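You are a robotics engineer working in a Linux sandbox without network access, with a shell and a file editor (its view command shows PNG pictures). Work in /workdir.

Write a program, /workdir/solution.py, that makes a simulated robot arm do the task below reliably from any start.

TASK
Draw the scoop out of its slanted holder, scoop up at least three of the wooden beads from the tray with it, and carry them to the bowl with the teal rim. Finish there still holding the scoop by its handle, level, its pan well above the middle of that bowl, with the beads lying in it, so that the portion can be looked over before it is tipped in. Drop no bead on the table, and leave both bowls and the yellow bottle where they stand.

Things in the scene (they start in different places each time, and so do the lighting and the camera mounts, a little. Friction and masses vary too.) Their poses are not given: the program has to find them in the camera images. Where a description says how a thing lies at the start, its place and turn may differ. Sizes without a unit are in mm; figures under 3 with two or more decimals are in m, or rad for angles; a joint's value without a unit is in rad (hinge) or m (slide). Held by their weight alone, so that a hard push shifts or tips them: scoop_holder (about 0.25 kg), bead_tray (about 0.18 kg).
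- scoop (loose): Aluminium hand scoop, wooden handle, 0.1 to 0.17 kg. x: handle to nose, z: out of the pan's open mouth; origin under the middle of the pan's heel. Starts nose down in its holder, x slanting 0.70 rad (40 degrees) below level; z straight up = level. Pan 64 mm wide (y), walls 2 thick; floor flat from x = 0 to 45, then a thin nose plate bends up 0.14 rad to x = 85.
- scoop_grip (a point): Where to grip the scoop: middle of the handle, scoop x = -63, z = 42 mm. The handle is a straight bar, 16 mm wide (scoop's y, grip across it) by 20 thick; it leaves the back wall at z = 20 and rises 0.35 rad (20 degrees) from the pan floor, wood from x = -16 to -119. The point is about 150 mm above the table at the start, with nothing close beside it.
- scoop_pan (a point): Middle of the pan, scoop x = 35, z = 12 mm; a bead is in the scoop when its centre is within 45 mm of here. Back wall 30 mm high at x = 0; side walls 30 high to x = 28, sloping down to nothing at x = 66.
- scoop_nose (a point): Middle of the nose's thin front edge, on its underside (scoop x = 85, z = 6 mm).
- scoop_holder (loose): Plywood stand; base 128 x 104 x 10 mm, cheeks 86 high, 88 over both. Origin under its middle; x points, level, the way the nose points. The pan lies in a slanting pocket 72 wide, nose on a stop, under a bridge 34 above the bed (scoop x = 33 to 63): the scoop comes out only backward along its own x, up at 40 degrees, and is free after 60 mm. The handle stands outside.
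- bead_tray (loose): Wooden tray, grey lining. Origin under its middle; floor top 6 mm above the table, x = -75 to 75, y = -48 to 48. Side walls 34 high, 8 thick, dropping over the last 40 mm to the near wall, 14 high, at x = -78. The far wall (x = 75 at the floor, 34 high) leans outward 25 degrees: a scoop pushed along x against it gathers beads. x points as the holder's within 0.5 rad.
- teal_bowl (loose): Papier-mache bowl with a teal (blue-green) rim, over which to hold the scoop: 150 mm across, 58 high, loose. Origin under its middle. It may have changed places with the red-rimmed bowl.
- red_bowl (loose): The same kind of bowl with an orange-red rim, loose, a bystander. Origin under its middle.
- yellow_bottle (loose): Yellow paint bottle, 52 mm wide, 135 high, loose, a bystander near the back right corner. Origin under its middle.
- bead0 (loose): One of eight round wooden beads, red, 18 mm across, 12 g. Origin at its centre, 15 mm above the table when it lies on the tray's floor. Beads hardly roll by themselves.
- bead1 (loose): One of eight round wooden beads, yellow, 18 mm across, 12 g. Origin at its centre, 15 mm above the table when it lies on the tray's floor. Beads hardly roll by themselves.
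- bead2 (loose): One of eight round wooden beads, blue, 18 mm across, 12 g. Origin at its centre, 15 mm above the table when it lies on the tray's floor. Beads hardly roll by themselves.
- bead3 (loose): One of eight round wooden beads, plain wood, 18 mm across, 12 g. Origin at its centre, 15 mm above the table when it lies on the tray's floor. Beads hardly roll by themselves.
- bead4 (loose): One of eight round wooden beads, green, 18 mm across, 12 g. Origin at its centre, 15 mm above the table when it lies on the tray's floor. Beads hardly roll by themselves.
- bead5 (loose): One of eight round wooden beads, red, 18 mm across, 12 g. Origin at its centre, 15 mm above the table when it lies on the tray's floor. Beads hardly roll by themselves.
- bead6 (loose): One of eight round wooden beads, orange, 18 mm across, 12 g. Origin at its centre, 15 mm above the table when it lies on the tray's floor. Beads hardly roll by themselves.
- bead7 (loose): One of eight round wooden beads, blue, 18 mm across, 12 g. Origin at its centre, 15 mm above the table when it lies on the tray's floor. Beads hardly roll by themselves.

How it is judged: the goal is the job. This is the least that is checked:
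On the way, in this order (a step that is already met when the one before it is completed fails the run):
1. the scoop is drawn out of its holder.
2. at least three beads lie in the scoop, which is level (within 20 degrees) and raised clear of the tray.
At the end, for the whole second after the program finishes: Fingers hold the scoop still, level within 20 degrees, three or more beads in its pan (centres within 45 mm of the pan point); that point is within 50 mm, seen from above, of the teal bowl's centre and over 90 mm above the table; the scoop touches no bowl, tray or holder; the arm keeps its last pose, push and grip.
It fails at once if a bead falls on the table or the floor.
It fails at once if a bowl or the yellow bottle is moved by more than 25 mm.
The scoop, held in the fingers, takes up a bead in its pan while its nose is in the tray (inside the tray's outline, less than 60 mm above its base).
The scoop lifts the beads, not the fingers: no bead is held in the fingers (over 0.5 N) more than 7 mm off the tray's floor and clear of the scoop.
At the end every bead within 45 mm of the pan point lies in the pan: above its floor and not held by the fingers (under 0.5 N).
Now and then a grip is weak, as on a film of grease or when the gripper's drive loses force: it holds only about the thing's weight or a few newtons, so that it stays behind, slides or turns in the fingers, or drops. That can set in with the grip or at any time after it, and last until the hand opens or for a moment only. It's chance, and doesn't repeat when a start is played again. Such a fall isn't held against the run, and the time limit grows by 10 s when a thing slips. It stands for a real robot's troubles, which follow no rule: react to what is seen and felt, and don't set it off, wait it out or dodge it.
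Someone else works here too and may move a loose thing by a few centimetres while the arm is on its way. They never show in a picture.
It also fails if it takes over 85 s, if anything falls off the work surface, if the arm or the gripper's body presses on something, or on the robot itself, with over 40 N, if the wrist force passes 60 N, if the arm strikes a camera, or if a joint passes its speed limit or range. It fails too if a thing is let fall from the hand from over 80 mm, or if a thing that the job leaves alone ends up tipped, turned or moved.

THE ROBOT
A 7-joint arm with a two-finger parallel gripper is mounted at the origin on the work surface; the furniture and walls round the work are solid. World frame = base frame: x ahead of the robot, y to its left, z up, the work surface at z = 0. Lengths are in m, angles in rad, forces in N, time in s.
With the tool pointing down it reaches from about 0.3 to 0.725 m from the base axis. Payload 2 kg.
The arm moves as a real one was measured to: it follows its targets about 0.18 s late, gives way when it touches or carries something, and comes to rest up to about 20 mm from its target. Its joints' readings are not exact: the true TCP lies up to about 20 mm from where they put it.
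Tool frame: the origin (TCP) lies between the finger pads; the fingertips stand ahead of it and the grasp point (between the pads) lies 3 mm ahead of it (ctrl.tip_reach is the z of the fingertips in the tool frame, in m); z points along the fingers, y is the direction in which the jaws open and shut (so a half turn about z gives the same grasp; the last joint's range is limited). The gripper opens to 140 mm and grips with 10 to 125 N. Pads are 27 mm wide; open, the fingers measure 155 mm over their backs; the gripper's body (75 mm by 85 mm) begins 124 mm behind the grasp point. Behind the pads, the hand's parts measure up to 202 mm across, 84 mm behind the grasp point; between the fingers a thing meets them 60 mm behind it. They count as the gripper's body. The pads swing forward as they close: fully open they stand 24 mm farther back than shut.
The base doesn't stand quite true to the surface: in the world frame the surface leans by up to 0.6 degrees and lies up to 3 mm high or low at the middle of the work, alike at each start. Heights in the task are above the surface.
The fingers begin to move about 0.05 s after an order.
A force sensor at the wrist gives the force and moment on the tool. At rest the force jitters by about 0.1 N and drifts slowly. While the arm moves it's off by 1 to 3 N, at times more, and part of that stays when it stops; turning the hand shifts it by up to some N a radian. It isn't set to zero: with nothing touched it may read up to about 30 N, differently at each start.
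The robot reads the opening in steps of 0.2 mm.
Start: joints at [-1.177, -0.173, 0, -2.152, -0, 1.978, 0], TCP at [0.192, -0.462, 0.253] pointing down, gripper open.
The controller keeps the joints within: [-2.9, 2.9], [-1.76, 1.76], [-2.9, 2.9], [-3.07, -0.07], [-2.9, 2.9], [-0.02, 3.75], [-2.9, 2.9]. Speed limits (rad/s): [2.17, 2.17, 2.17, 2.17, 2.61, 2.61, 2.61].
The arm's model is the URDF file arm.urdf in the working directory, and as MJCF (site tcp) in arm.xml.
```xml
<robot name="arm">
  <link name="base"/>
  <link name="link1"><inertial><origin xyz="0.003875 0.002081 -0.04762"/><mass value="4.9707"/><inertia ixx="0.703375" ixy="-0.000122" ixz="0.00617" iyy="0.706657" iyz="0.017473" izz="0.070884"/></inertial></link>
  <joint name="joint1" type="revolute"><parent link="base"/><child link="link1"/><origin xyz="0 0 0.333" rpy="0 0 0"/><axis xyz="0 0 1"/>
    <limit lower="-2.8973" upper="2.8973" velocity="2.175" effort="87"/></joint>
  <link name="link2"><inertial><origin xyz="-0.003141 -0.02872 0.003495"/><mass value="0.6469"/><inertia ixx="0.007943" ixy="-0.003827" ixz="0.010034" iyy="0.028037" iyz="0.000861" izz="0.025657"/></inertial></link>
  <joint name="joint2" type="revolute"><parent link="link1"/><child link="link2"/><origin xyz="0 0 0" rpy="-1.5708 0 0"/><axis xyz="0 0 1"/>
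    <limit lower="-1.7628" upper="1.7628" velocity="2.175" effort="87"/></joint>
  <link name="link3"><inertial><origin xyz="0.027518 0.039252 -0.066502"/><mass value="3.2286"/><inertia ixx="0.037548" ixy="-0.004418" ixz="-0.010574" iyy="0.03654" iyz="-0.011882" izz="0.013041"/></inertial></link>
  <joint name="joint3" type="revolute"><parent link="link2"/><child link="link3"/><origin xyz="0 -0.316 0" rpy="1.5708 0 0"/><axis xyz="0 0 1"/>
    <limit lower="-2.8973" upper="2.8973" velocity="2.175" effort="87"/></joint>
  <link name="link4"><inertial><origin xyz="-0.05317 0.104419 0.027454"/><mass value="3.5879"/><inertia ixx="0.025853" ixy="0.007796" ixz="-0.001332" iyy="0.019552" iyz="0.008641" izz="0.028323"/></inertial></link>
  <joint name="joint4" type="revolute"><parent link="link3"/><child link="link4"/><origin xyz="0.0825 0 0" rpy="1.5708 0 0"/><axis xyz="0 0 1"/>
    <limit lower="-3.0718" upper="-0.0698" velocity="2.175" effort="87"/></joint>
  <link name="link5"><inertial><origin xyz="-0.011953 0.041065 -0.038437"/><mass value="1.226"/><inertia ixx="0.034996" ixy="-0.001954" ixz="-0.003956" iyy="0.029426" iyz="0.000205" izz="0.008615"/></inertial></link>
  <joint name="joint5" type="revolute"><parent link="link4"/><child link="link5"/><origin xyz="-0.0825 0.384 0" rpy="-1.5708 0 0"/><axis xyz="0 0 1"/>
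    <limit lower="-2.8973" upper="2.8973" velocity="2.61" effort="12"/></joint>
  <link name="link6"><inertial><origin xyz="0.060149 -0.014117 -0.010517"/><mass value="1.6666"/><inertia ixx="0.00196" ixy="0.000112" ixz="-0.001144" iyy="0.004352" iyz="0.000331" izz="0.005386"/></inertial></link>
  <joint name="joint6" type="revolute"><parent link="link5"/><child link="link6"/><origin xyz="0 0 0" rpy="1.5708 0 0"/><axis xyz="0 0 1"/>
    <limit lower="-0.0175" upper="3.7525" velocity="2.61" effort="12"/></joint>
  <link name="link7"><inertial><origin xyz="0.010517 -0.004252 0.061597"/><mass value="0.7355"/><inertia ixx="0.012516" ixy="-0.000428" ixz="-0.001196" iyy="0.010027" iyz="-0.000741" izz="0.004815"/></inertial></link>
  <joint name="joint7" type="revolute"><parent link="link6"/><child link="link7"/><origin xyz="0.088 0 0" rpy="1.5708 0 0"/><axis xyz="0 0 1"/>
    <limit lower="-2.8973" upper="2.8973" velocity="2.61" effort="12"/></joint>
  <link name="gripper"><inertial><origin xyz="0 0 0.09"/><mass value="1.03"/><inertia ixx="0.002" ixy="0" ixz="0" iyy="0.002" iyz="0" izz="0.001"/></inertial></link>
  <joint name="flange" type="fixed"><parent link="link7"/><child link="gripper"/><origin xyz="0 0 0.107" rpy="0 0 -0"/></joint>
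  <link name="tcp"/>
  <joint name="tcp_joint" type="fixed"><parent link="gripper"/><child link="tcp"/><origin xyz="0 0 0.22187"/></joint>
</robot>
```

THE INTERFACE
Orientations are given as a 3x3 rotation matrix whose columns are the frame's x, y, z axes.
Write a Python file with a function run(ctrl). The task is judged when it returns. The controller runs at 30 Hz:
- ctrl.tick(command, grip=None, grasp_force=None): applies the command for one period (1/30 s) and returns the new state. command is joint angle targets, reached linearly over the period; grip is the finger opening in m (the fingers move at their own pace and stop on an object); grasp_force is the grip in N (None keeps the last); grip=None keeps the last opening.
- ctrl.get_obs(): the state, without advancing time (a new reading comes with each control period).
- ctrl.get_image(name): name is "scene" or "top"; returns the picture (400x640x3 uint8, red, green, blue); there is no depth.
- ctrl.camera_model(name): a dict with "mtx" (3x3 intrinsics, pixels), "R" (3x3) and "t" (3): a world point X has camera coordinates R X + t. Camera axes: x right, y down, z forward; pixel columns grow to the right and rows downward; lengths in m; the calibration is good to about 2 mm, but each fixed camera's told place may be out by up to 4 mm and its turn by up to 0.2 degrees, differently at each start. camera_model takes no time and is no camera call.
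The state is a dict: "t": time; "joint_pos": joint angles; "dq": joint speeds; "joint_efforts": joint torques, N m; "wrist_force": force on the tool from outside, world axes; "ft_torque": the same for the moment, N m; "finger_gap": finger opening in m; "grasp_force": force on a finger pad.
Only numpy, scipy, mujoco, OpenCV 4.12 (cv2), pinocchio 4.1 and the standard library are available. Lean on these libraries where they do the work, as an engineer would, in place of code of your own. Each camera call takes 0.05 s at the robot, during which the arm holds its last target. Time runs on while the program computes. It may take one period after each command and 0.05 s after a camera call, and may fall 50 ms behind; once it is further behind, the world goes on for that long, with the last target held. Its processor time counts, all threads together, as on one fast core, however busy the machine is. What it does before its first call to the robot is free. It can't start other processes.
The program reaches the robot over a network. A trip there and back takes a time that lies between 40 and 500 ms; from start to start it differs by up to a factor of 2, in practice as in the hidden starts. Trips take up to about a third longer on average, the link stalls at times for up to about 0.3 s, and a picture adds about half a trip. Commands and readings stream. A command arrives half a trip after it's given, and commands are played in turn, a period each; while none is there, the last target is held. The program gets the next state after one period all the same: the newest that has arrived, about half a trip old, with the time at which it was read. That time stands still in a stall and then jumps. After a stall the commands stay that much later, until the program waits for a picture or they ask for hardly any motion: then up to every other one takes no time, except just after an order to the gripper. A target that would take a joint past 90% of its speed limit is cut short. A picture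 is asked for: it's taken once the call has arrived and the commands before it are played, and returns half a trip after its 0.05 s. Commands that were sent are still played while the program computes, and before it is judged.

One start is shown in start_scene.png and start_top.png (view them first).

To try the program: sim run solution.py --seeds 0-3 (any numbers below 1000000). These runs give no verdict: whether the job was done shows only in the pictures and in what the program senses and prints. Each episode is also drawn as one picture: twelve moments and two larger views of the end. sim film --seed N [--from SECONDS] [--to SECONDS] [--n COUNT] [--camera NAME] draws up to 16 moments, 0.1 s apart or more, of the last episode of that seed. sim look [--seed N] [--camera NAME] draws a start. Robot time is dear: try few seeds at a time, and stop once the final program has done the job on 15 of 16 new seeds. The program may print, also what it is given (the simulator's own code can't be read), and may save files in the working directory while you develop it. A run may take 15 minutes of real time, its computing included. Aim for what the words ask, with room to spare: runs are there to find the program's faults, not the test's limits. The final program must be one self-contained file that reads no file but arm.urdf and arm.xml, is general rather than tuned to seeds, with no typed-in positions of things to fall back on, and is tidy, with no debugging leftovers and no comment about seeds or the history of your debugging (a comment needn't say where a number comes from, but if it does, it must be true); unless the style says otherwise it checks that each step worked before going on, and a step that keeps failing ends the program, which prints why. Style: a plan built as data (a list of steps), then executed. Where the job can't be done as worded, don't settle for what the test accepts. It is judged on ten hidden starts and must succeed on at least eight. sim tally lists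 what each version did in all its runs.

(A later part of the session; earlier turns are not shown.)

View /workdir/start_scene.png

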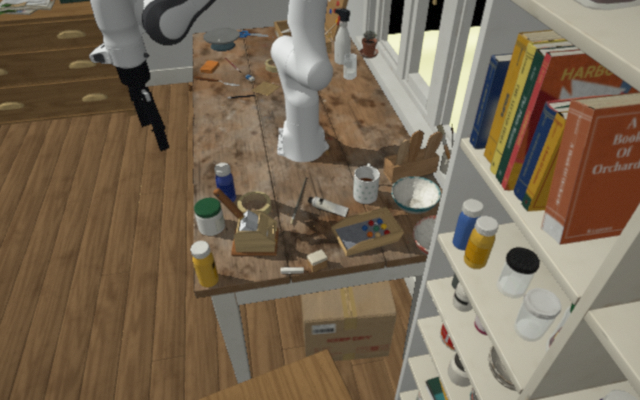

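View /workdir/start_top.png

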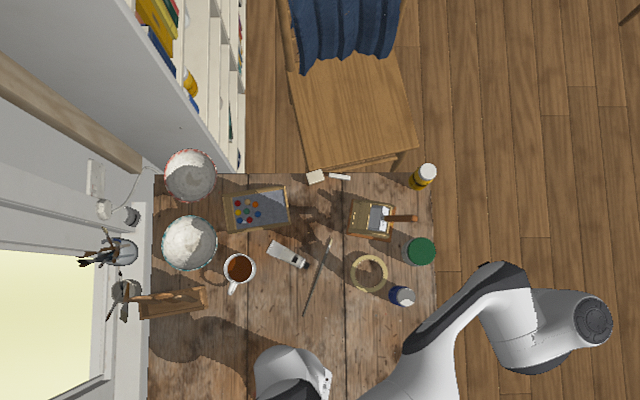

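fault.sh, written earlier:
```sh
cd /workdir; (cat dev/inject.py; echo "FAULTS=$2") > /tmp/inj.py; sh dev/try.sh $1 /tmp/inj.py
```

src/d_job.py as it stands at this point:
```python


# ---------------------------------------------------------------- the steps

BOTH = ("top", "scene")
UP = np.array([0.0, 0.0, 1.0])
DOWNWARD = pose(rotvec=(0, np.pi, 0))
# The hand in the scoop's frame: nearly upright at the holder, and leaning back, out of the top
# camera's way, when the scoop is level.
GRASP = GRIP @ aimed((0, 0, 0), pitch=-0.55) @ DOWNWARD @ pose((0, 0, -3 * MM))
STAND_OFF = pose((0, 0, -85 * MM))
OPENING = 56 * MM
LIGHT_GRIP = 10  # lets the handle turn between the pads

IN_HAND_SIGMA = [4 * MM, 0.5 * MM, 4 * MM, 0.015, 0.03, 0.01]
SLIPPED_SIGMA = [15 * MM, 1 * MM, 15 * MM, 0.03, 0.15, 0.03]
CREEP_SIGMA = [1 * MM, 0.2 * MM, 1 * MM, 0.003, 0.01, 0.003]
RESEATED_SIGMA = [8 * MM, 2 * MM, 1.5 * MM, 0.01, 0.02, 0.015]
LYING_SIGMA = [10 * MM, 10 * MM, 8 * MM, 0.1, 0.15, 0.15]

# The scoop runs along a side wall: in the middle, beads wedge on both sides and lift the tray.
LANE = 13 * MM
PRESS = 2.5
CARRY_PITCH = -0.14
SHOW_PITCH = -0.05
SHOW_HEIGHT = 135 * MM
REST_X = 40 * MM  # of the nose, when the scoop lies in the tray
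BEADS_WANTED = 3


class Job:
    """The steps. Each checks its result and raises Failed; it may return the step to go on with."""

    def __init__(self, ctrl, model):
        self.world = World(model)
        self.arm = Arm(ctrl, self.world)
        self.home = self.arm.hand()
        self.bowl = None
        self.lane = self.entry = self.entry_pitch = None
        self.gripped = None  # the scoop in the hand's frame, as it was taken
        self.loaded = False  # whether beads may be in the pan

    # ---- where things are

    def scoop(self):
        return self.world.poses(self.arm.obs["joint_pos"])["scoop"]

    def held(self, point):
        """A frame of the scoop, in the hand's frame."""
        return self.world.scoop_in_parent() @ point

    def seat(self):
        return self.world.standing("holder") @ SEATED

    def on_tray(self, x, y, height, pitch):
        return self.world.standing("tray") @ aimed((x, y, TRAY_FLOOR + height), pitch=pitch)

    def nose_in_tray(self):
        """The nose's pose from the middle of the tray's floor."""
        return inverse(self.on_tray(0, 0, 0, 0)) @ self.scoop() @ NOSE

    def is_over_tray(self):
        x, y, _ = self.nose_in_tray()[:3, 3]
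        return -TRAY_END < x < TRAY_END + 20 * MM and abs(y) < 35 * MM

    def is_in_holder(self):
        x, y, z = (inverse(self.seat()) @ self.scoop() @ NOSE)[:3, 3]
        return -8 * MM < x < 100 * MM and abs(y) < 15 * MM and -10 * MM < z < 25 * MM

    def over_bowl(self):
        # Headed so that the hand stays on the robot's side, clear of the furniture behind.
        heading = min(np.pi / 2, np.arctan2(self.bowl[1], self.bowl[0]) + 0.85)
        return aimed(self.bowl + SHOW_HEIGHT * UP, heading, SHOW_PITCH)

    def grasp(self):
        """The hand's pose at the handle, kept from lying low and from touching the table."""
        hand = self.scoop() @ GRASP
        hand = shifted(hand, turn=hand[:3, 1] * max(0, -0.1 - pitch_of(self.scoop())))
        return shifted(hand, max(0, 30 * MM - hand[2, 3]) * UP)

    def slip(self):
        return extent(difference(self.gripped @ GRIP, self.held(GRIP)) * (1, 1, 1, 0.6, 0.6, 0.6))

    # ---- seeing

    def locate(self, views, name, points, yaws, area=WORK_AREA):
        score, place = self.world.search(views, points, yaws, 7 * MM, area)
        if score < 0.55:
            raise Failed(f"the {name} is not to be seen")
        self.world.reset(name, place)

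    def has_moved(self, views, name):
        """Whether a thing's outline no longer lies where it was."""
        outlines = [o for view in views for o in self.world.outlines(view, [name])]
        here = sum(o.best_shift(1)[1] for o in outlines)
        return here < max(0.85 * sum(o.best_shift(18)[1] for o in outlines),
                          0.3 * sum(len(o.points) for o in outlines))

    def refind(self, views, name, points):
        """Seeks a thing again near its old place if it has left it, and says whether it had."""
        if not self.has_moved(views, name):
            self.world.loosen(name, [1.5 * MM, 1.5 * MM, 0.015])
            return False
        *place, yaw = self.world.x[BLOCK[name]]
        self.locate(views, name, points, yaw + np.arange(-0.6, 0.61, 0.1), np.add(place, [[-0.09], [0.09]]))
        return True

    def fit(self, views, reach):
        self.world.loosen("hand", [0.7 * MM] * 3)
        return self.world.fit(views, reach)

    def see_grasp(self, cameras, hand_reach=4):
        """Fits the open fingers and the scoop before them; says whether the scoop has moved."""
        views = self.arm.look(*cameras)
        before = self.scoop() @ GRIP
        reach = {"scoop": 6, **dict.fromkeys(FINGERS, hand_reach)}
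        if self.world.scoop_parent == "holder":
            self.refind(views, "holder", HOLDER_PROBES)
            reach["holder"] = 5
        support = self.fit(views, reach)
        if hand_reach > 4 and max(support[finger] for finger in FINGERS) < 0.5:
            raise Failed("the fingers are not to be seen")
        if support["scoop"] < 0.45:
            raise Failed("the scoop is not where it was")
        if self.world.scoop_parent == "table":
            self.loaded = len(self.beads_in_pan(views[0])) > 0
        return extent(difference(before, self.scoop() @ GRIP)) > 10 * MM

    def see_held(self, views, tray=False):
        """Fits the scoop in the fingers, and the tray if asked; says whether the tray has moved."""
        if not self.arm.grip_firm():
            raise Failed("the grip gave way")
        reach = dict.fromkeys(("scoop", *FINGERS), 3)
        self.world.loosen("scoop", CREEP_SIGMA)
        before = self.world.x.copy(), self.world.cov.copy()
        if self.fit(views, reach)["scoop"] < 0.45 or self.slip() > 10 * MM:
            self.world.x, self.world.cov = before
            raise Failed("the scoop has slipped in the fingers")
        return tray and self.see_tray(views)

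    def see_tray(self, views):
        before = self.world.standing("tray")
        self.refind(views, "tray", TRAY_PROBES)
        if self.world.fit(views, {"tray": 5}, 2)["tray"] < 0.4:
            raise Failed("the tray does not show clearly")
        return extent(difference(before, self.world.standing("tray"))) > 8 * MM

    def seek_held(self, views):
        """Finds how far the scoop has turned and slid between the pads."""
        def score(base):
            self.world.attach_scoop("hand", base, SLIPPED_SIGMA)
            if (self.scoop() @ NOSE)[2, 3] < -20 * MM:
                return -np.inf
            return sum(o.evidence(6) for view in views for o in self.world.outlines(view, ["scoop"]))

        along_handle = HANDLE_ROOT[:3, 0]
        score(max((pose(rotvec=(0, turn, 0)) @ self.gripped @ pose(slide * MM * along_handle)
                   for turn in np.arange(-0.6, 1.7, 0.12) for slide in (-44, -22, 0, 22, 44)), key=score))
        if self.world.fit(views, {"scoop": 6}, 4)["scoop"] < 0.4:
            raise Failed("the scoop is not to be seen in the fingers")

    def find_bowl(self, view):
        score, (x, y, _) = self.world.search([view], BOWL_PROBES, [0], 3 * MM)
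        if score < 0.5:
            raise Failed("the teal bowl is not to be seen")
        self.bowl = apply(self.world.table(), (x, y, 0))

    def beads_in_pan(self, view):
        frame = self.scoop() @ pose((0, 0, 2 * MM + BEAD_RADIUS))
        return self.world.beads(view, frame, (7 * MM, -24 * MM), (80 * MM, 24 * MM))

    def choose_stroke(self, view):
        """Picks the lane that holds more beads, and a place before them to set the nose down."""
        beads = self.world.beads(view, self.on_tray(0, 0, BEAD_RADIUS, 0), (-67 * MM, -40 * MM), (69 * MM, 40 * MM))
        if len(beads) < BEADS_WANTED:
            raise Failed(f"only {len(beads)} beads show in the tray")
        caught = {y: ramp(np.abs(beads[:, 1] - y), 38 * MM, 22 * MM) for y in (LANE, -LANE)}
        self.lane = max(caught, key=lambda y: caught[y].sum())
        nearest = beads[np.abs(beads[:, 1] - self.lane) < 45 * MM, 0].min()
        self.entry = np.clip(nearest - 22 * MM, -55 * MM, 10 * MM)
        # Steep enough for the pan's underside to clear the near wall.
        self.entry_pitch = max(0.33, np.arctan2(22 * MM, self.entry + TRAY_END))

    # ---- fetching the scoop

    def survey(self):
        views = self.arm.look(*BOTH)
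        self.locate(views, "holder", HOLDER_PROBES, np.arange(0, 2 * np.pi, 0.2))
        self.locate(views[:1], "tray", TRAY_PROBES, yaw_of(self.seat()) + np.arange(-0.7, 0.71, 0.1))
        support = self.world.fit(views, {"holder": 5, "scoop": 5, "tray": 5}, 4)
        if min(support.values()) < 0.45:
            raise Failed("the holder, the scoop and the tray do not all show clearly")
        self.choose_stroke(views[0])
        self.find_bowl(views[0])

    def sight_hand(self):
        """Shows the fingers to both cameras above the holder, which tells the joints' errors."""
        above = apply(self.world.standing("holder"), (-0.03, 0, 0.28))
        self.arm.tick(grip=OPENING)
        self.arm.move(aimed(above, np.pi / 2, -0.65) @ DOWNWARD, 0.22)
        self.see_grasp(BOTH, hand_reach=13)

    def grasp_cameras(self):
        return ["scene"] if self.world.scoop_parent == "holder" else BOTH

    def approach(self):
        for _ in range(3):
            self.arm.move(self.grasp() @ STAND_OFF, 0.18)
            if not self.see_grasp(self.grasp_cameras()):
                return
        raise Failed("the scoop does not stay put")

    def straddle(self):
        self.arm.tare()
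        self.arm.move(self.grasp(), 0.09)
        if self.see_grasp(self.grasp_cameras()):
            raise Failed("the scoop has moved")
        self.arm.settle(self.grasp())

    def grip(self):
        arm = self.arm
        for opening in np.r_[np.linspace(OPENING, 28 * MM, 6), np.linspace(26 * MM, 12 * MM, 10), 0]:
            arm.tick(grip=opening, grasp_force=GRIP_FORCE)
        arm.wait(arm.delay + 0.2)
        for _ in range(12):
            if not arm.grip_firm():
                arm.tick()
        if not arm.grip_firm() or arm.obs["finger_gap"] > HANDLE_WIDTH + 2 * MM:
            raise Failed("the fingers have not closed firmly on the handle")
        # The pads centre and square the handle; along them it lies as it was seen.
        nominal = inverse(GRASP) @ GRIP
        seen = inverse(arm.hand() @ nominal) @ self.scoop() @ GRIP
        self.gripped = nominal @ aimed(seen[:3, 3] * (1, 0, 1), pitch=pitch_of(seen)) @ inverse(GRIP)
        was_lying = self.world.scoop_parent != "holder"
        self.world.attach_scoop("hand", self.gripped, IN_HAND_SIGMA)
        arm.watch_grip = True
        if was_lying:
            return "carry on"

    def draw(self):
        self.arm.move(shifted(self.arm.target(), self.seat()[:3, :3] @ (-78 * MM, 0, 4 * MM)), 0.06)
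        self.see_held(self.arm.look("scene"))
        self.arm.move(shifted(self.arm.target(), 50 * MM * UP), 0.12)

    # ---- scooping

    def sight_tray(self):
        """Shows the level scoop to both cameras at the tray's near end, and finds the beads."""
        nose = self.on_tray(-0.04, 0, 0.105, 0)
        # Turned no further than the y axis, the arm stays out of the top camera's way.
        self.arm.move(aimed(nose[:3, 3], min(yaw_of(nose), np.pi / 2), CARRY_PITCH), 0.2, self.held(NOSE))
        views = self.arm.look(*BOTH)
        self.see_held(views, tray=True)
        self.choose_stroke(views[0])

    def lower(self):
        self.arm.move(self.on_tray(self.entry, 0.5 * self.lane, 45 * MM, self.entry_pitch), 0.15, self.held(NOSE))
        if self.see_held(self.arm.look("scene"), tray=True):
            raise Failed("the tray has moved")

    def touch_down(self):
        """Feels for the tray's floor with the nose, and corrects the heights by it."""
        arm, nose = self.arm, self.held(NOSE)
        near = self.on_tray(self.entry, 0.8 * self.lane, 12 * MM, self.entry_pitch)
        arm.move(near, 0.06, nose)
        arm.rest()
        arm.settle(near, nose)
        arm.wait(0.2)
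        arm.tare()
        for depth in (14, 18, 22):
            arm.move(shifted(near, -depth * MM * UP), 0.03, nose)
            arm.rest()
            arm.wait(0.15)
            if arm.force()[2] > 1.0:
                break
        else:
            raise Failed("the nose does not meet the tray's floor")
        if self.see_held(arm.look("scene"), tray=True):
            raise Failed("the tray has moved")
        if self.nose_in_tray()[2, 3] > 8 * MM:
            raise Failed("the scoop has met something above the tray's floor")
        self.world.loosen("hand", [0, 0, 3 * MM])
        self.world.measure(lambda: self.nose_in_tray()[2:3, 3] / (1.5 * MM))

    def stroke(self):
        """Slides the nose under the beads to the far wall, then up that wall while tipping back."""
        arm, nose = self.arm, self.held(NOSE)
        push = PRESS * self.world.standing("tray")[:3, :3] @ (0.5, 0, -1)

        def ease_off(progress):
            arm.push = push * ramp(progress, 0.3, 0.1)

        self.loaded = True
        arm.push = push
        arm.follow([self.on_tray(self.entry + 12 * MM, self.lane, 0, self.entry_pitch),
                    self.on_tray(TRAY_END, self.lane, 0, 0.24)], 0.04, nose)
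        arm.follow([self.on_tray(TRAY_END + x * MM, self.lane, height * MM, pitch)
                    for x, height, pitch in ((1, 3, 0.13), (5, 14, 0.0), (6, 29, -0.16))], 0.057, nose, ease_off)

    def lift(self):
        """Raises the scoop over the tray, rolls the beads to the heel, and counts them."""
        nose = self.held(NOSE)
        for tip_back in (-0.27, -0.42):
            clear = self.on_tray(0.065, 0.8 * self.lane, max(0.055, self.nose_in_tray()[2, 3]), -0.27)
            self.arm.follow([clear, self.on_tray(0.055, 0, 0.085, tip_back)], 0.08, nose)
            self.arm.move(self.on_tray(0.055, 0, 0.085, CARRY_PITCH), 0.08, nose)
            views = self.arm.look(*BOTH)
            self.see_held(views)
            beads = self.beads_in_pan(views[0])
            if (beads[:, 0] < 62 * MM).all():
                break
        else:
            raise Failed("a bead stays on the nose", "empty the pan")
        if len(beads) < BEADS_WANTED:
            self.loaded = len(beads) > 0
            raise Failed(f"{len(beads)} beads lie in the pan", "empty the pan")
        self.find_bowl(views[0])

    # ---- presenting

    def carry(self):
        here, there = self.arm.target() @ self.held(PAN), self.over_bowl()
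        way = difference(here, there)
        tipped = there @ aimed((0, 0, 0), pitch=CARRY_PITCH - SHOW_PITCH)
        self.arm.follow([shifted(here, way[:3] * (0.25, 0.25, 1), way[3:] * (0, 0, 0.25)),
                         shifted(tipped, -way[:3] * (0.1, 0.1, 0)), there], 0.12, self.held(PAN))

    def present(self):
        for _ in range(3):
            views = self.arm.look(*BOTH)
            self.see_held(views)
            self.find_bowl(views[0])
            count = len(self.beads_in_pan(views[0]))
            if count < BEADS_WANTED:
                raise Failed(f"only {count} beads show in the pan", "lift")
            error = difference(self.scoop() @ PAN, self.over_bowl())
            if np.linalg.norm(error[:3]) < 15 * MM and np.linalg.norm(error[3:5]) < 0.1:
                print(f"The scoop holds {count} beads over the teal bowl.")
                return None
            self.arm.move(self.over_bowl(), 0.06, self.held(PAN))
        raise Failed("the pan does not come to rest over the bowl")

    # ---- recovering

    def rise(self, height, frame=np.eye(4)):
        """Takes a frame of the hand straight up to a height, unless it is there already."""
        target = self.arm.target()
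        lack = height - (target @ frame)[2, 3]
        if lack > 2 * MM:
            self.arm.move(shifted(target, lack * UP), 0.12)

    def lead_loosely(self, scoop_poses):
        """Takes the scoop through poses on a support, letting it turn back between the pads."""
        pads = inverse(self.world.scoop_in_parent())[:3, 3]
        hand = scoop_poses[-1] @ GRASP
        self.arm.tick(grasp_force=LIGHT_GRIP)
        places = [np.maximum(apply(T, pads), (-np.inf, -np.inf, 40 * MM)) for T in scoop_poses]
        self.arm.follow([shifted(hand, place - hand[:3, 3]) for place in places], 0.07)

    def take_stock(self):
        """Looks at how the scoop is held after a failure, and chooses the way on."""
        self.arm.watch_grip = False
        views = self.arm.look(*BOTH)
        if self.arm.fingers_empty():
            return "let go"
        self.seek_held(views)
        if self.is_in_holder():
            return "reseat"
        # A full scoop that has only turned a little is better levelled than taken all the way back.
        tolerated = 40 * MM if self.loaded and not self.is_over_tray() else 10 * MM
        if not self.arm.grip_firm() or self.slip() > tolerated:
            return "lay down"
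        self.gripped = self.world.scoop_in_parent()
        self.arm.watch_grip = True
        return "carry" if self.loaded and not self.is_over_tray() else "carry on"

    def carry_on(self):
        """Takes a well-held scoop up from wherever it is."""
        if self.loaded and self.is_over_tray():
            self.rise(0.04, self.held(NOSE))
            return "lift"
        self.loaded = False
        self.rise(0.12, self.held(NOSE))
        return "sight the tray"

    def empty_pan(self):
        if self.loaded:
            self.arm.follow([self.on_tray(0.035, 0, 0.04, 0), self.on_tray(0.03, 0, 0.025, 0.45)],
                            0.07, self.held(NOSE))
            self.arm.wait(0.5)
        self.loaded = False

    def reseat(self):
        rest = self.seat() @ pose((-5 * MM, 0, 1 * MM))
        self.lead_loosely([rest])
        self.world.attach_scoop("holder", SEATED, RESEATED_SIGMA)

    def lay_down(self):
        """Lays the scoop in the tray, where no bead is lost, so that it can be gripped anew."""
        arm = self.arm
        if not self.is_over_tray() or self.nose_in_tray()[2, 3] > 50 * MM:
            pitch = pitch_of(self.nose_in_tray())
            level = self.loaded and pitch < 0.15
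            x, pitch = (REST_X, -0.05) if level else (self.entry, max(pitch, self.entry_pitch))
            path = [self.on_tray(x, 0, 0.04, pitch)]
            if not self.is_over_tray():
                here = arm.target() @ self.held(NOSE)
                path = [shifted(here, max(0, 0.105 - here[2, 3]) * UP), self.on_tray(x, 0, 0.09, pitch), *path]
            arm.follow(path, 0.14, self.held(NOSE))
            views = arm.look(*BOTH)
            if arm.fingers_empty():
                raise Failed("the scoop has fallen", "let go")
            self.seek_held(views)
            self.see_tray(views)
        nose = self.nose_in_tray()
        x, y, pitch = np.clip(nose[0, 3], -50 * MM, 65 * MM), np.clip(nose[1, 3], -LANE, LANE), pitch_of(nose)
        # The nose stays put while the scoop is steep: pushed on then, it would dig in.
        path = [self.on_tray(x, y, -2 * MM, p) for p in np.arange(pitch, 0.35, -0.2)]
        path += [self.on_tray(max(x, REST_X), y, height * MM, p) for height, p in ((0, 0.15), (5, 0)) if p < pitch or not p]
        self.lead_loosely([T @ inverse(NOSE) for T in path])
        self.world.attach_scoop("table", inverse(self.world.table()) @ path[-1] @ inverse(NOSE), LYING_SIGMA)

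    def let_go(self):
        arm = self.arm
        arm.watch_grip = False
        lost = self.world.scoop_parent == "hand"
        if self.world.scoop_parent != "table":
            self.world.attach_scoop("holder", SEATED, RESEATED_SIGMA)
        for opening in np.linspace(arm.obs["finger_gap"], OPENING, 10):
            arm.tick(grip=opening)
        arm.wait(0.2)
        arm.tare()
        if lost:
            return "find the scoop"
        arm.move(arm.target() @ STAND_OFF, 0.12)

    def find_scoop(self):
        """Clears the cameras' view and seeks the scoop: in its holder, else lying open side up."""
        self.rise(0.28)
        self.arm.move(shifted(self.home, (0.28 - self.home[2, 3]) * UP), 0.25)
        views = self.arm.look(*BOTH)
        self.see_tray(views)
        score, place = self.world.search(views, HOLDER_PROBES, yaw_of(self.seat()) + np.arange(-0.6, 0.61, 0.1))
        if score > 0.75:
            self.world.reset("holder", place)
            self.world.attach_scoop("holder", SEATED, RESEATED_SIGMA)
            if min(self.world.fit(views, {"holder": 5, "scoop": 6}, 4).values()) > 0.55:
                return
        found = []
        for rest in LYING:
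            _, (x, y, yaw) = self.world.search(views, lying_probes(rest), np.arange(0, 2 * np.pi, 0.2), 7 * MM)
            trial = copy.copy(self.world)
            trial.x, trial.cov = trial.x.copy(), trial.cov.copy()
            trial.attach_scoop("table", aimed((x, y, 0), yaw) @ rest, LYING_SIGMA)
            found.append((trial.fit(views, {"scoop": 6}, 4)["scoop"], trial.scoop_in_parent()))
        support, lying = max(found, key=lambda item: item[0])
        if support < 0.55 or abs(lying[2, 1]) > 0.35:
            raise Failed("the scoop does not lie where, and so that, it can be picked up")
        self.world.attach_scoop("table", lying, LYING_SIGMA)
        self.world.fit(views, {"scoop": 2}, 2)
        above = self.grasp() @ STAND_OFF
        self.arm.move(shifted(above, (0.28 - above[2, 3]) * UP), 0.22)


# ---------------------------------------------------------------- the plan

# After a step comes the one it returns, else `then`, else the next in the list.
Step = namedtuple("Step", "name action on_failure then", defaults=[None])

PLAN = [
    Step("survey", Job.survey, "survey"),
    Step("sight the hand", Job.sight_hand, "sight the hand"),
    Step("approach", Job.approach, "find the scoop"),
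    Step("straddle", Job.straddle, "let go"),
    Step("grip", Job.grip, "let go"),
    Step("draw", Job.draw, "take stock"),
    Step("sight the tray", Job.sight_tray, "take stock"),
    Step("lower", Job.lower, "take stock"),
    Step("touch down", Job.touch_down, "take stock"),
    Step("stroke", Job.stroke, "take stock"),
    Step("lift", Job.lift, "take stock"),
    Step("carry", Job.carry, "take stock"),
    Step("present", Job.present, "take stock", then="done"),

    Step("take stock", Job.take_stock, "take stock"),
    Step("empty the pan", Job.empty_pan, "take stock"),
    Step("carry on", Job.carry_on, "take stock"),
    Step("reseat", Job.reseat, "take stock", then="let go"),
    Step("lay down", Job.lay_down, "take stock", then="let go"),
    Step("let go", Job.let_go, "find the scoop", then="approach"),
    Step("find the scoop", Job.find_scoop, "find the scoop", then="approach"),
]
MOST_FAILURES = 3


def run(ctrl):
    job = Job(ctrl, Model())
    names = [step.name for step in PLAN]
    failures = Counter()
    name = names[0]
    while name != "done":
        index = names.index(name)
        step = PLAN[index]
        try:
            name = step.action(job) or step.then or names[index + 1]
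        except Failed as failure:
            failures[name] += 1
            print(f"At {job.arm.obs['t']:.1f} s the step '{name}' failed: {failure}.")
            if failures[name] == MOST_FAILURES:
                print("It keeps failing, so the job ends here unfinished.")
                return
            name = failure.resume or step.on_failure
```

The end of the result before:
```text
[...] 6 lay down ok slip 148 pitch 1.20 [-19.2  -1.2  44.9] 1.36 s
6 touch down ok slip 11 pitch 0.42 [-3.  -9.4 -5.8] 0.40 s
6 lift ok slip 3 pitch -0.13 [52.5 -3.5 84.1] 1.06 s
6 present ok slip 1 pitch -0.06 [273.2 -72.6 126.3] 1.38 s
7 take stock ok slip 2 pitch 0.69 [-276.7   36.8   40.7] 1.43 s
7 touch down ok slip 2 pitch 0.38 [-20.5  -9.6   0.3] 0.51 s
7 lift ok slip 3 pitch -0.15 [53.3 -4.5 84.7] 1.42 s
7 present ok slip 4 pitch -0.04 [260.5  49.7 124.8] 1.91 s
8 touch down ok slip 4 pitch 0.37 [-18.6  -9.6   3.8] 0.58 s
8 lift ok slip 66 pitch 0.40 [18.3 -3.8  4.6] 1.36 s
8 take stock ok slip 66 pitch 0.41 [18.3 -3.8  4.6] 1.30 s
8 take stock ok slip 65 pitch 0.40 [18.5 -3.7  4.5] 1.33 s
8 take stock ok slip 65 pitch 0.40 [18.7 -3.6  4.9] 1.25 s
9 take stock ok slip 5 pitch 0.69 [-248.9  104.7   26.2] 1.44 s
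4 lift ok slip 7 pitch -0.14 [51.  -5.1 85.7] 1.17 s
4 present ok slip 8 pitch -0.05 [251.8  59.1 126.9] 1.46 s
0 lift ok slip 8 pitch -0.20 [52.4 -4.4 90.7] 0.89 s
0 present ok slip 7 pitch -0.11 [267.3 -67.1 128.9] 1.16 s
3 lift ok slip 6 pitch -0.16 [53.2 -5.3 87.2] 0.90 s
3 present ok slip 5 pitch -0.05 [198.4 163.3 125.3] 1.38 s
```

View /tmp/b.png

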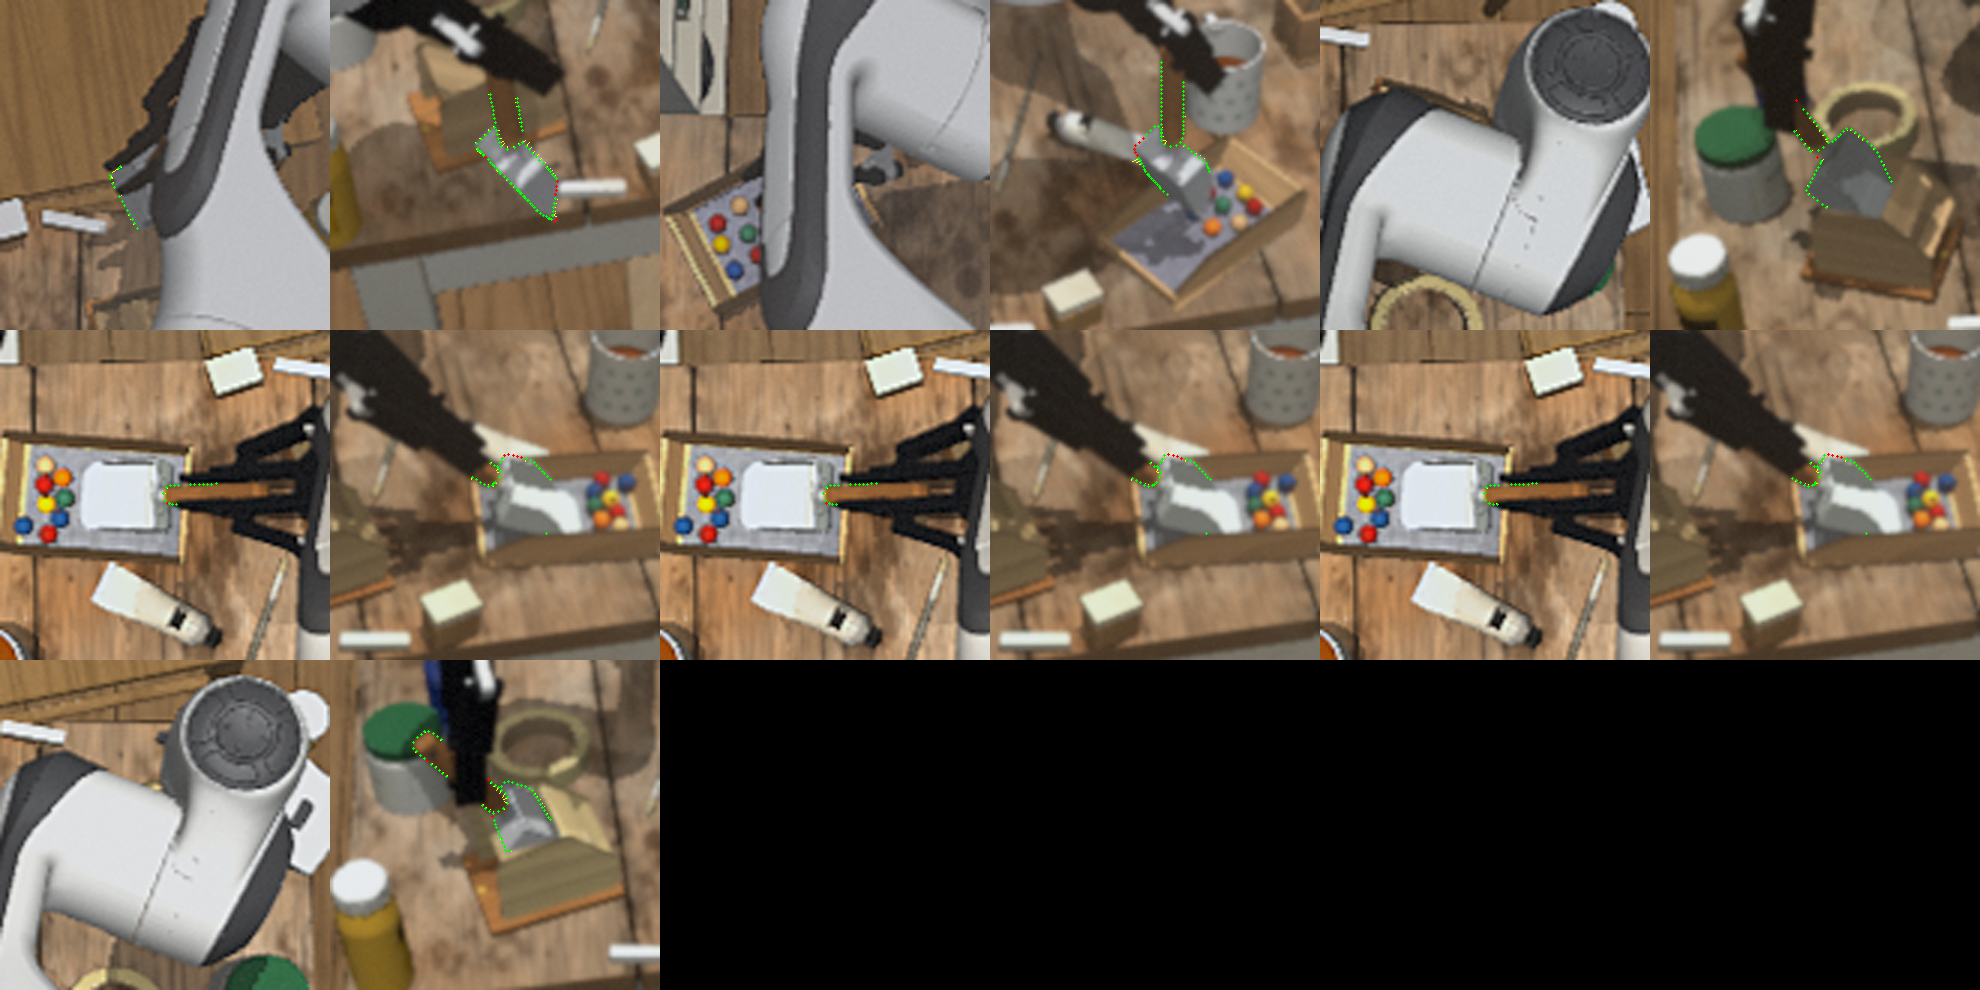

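```bash
cd /workdir; python - <<'E'
p='src/d_job.py'; s=open(p).read()
s=s.replace("or self.slip() > 10 * MM:","or self.slip() > SLIP_LIMIT:").replace("else 10 * MM\n","else SLIP_LIMIT\n").replace("LIGHT_GRIP = 10  # lets the handle turn between the pads\n","LIGHT_GRIP = 10  # lets the handle turn between the pads\nSLIP_LIMIT = 14 * MM\n")
open(p,'w').write(s)
E
sh dev/fault.sh 8,11,14,20 "{8:('stroke',1.5,.0159,99,True),11:('lift',.6,.0159,99,False),14:('lower',1.5,.0165,.3,False),20:('none',0,0,0,False)}"
```

```text
seed 8: ran (59.81 s, 3.02 s of it while the program computed)
  peaks (forces smoothed over 0.04 s; joint_speed as a share of its limit): {'wrist_N': 3.94, 'joint_speed': 0.3}
  printed:
    FAULT ('stroke', 1.5, 0.0159, 99, True)
    fault at 23.1
    At 29.2 s the step 'lift' failed: the scoop has slipped in the fingers.
    The scoop holds 6 beads over the teal bowl.
    data/r_1799219594.809.pkl
seed 11: ran (80.54 s, 3.36 s of it while the program computed)
  peaks (forces smoothed over 0.04 s; joint_speed as a share of its limit): {'wrist_N': 5.27, 'joint_speed': 0.36}
  printed:
    FAULT ('lift', 0.6, 0.0159, 99, False)
    fault at 28.6
    At 29.4 s the step 'lift' failed: the grip gave way.
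    At 42.9 s the step 'grip' failed: the fingers have not closed firmly on the handle.
    At 53.5 s the step 'lift' failed: 1 beads lie in the pan.
    The scoop holds 6 beads over the teal bowl.
    data/r_1799219642.176.pkl
seed 14: ran (70.85 s, 5.89 s of it while the program computed)
  peaks (forces smoothed over 0.04 s; joint_speed as a share of its limit): {'wrist_N': 23.78, 'joint_speed': 0.39}
  printed:
    FAULT ('lower', 1.5, 0.0165, 0.3, False)
    fault at 16.6
    At 17.2 s the step 'lower' failed: the grip gave way.
       [bowl moved] ('present', 52.05) [288. -54.   1.]
    At 58.3 s the step 'present' failed: the hand ran into something.
    At 61.9 s the step 'carry' failed: the hand ran into something.
    At 65.6 s the step 'carry' failed: the hand ran into something.
    At 69.3 s the step 'carry' failed: the hand ran into something.
    It keeps failing, so the job ends here unfinished.
    data/r_1799219620.777.pkl
seed 20: ran (33.93 s, 2.02 s of it while the program computed)
  peaks (forces smoothed over 0.04 s; joint_speed as a share of its limit): {'wrist_N': 5.33, 'joint_speed': 0.38}
  printed:
    FAULT ('none', 0, 0, 0, False)
    The scoop holds 5 beads over the teal bowl.
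    data/r_1799219527.036.pkl
seed 8 drawn, picture: /workdir/pics/film_43_8.png
seed 11 drawn, picture: /workdir/pics/film_43_11.png
seed 14 drawn, picture: /workdir/pics/film_43_14.png
seed 20 drawn, picture: /workdir/pics/film_43_20.png
4 run
```

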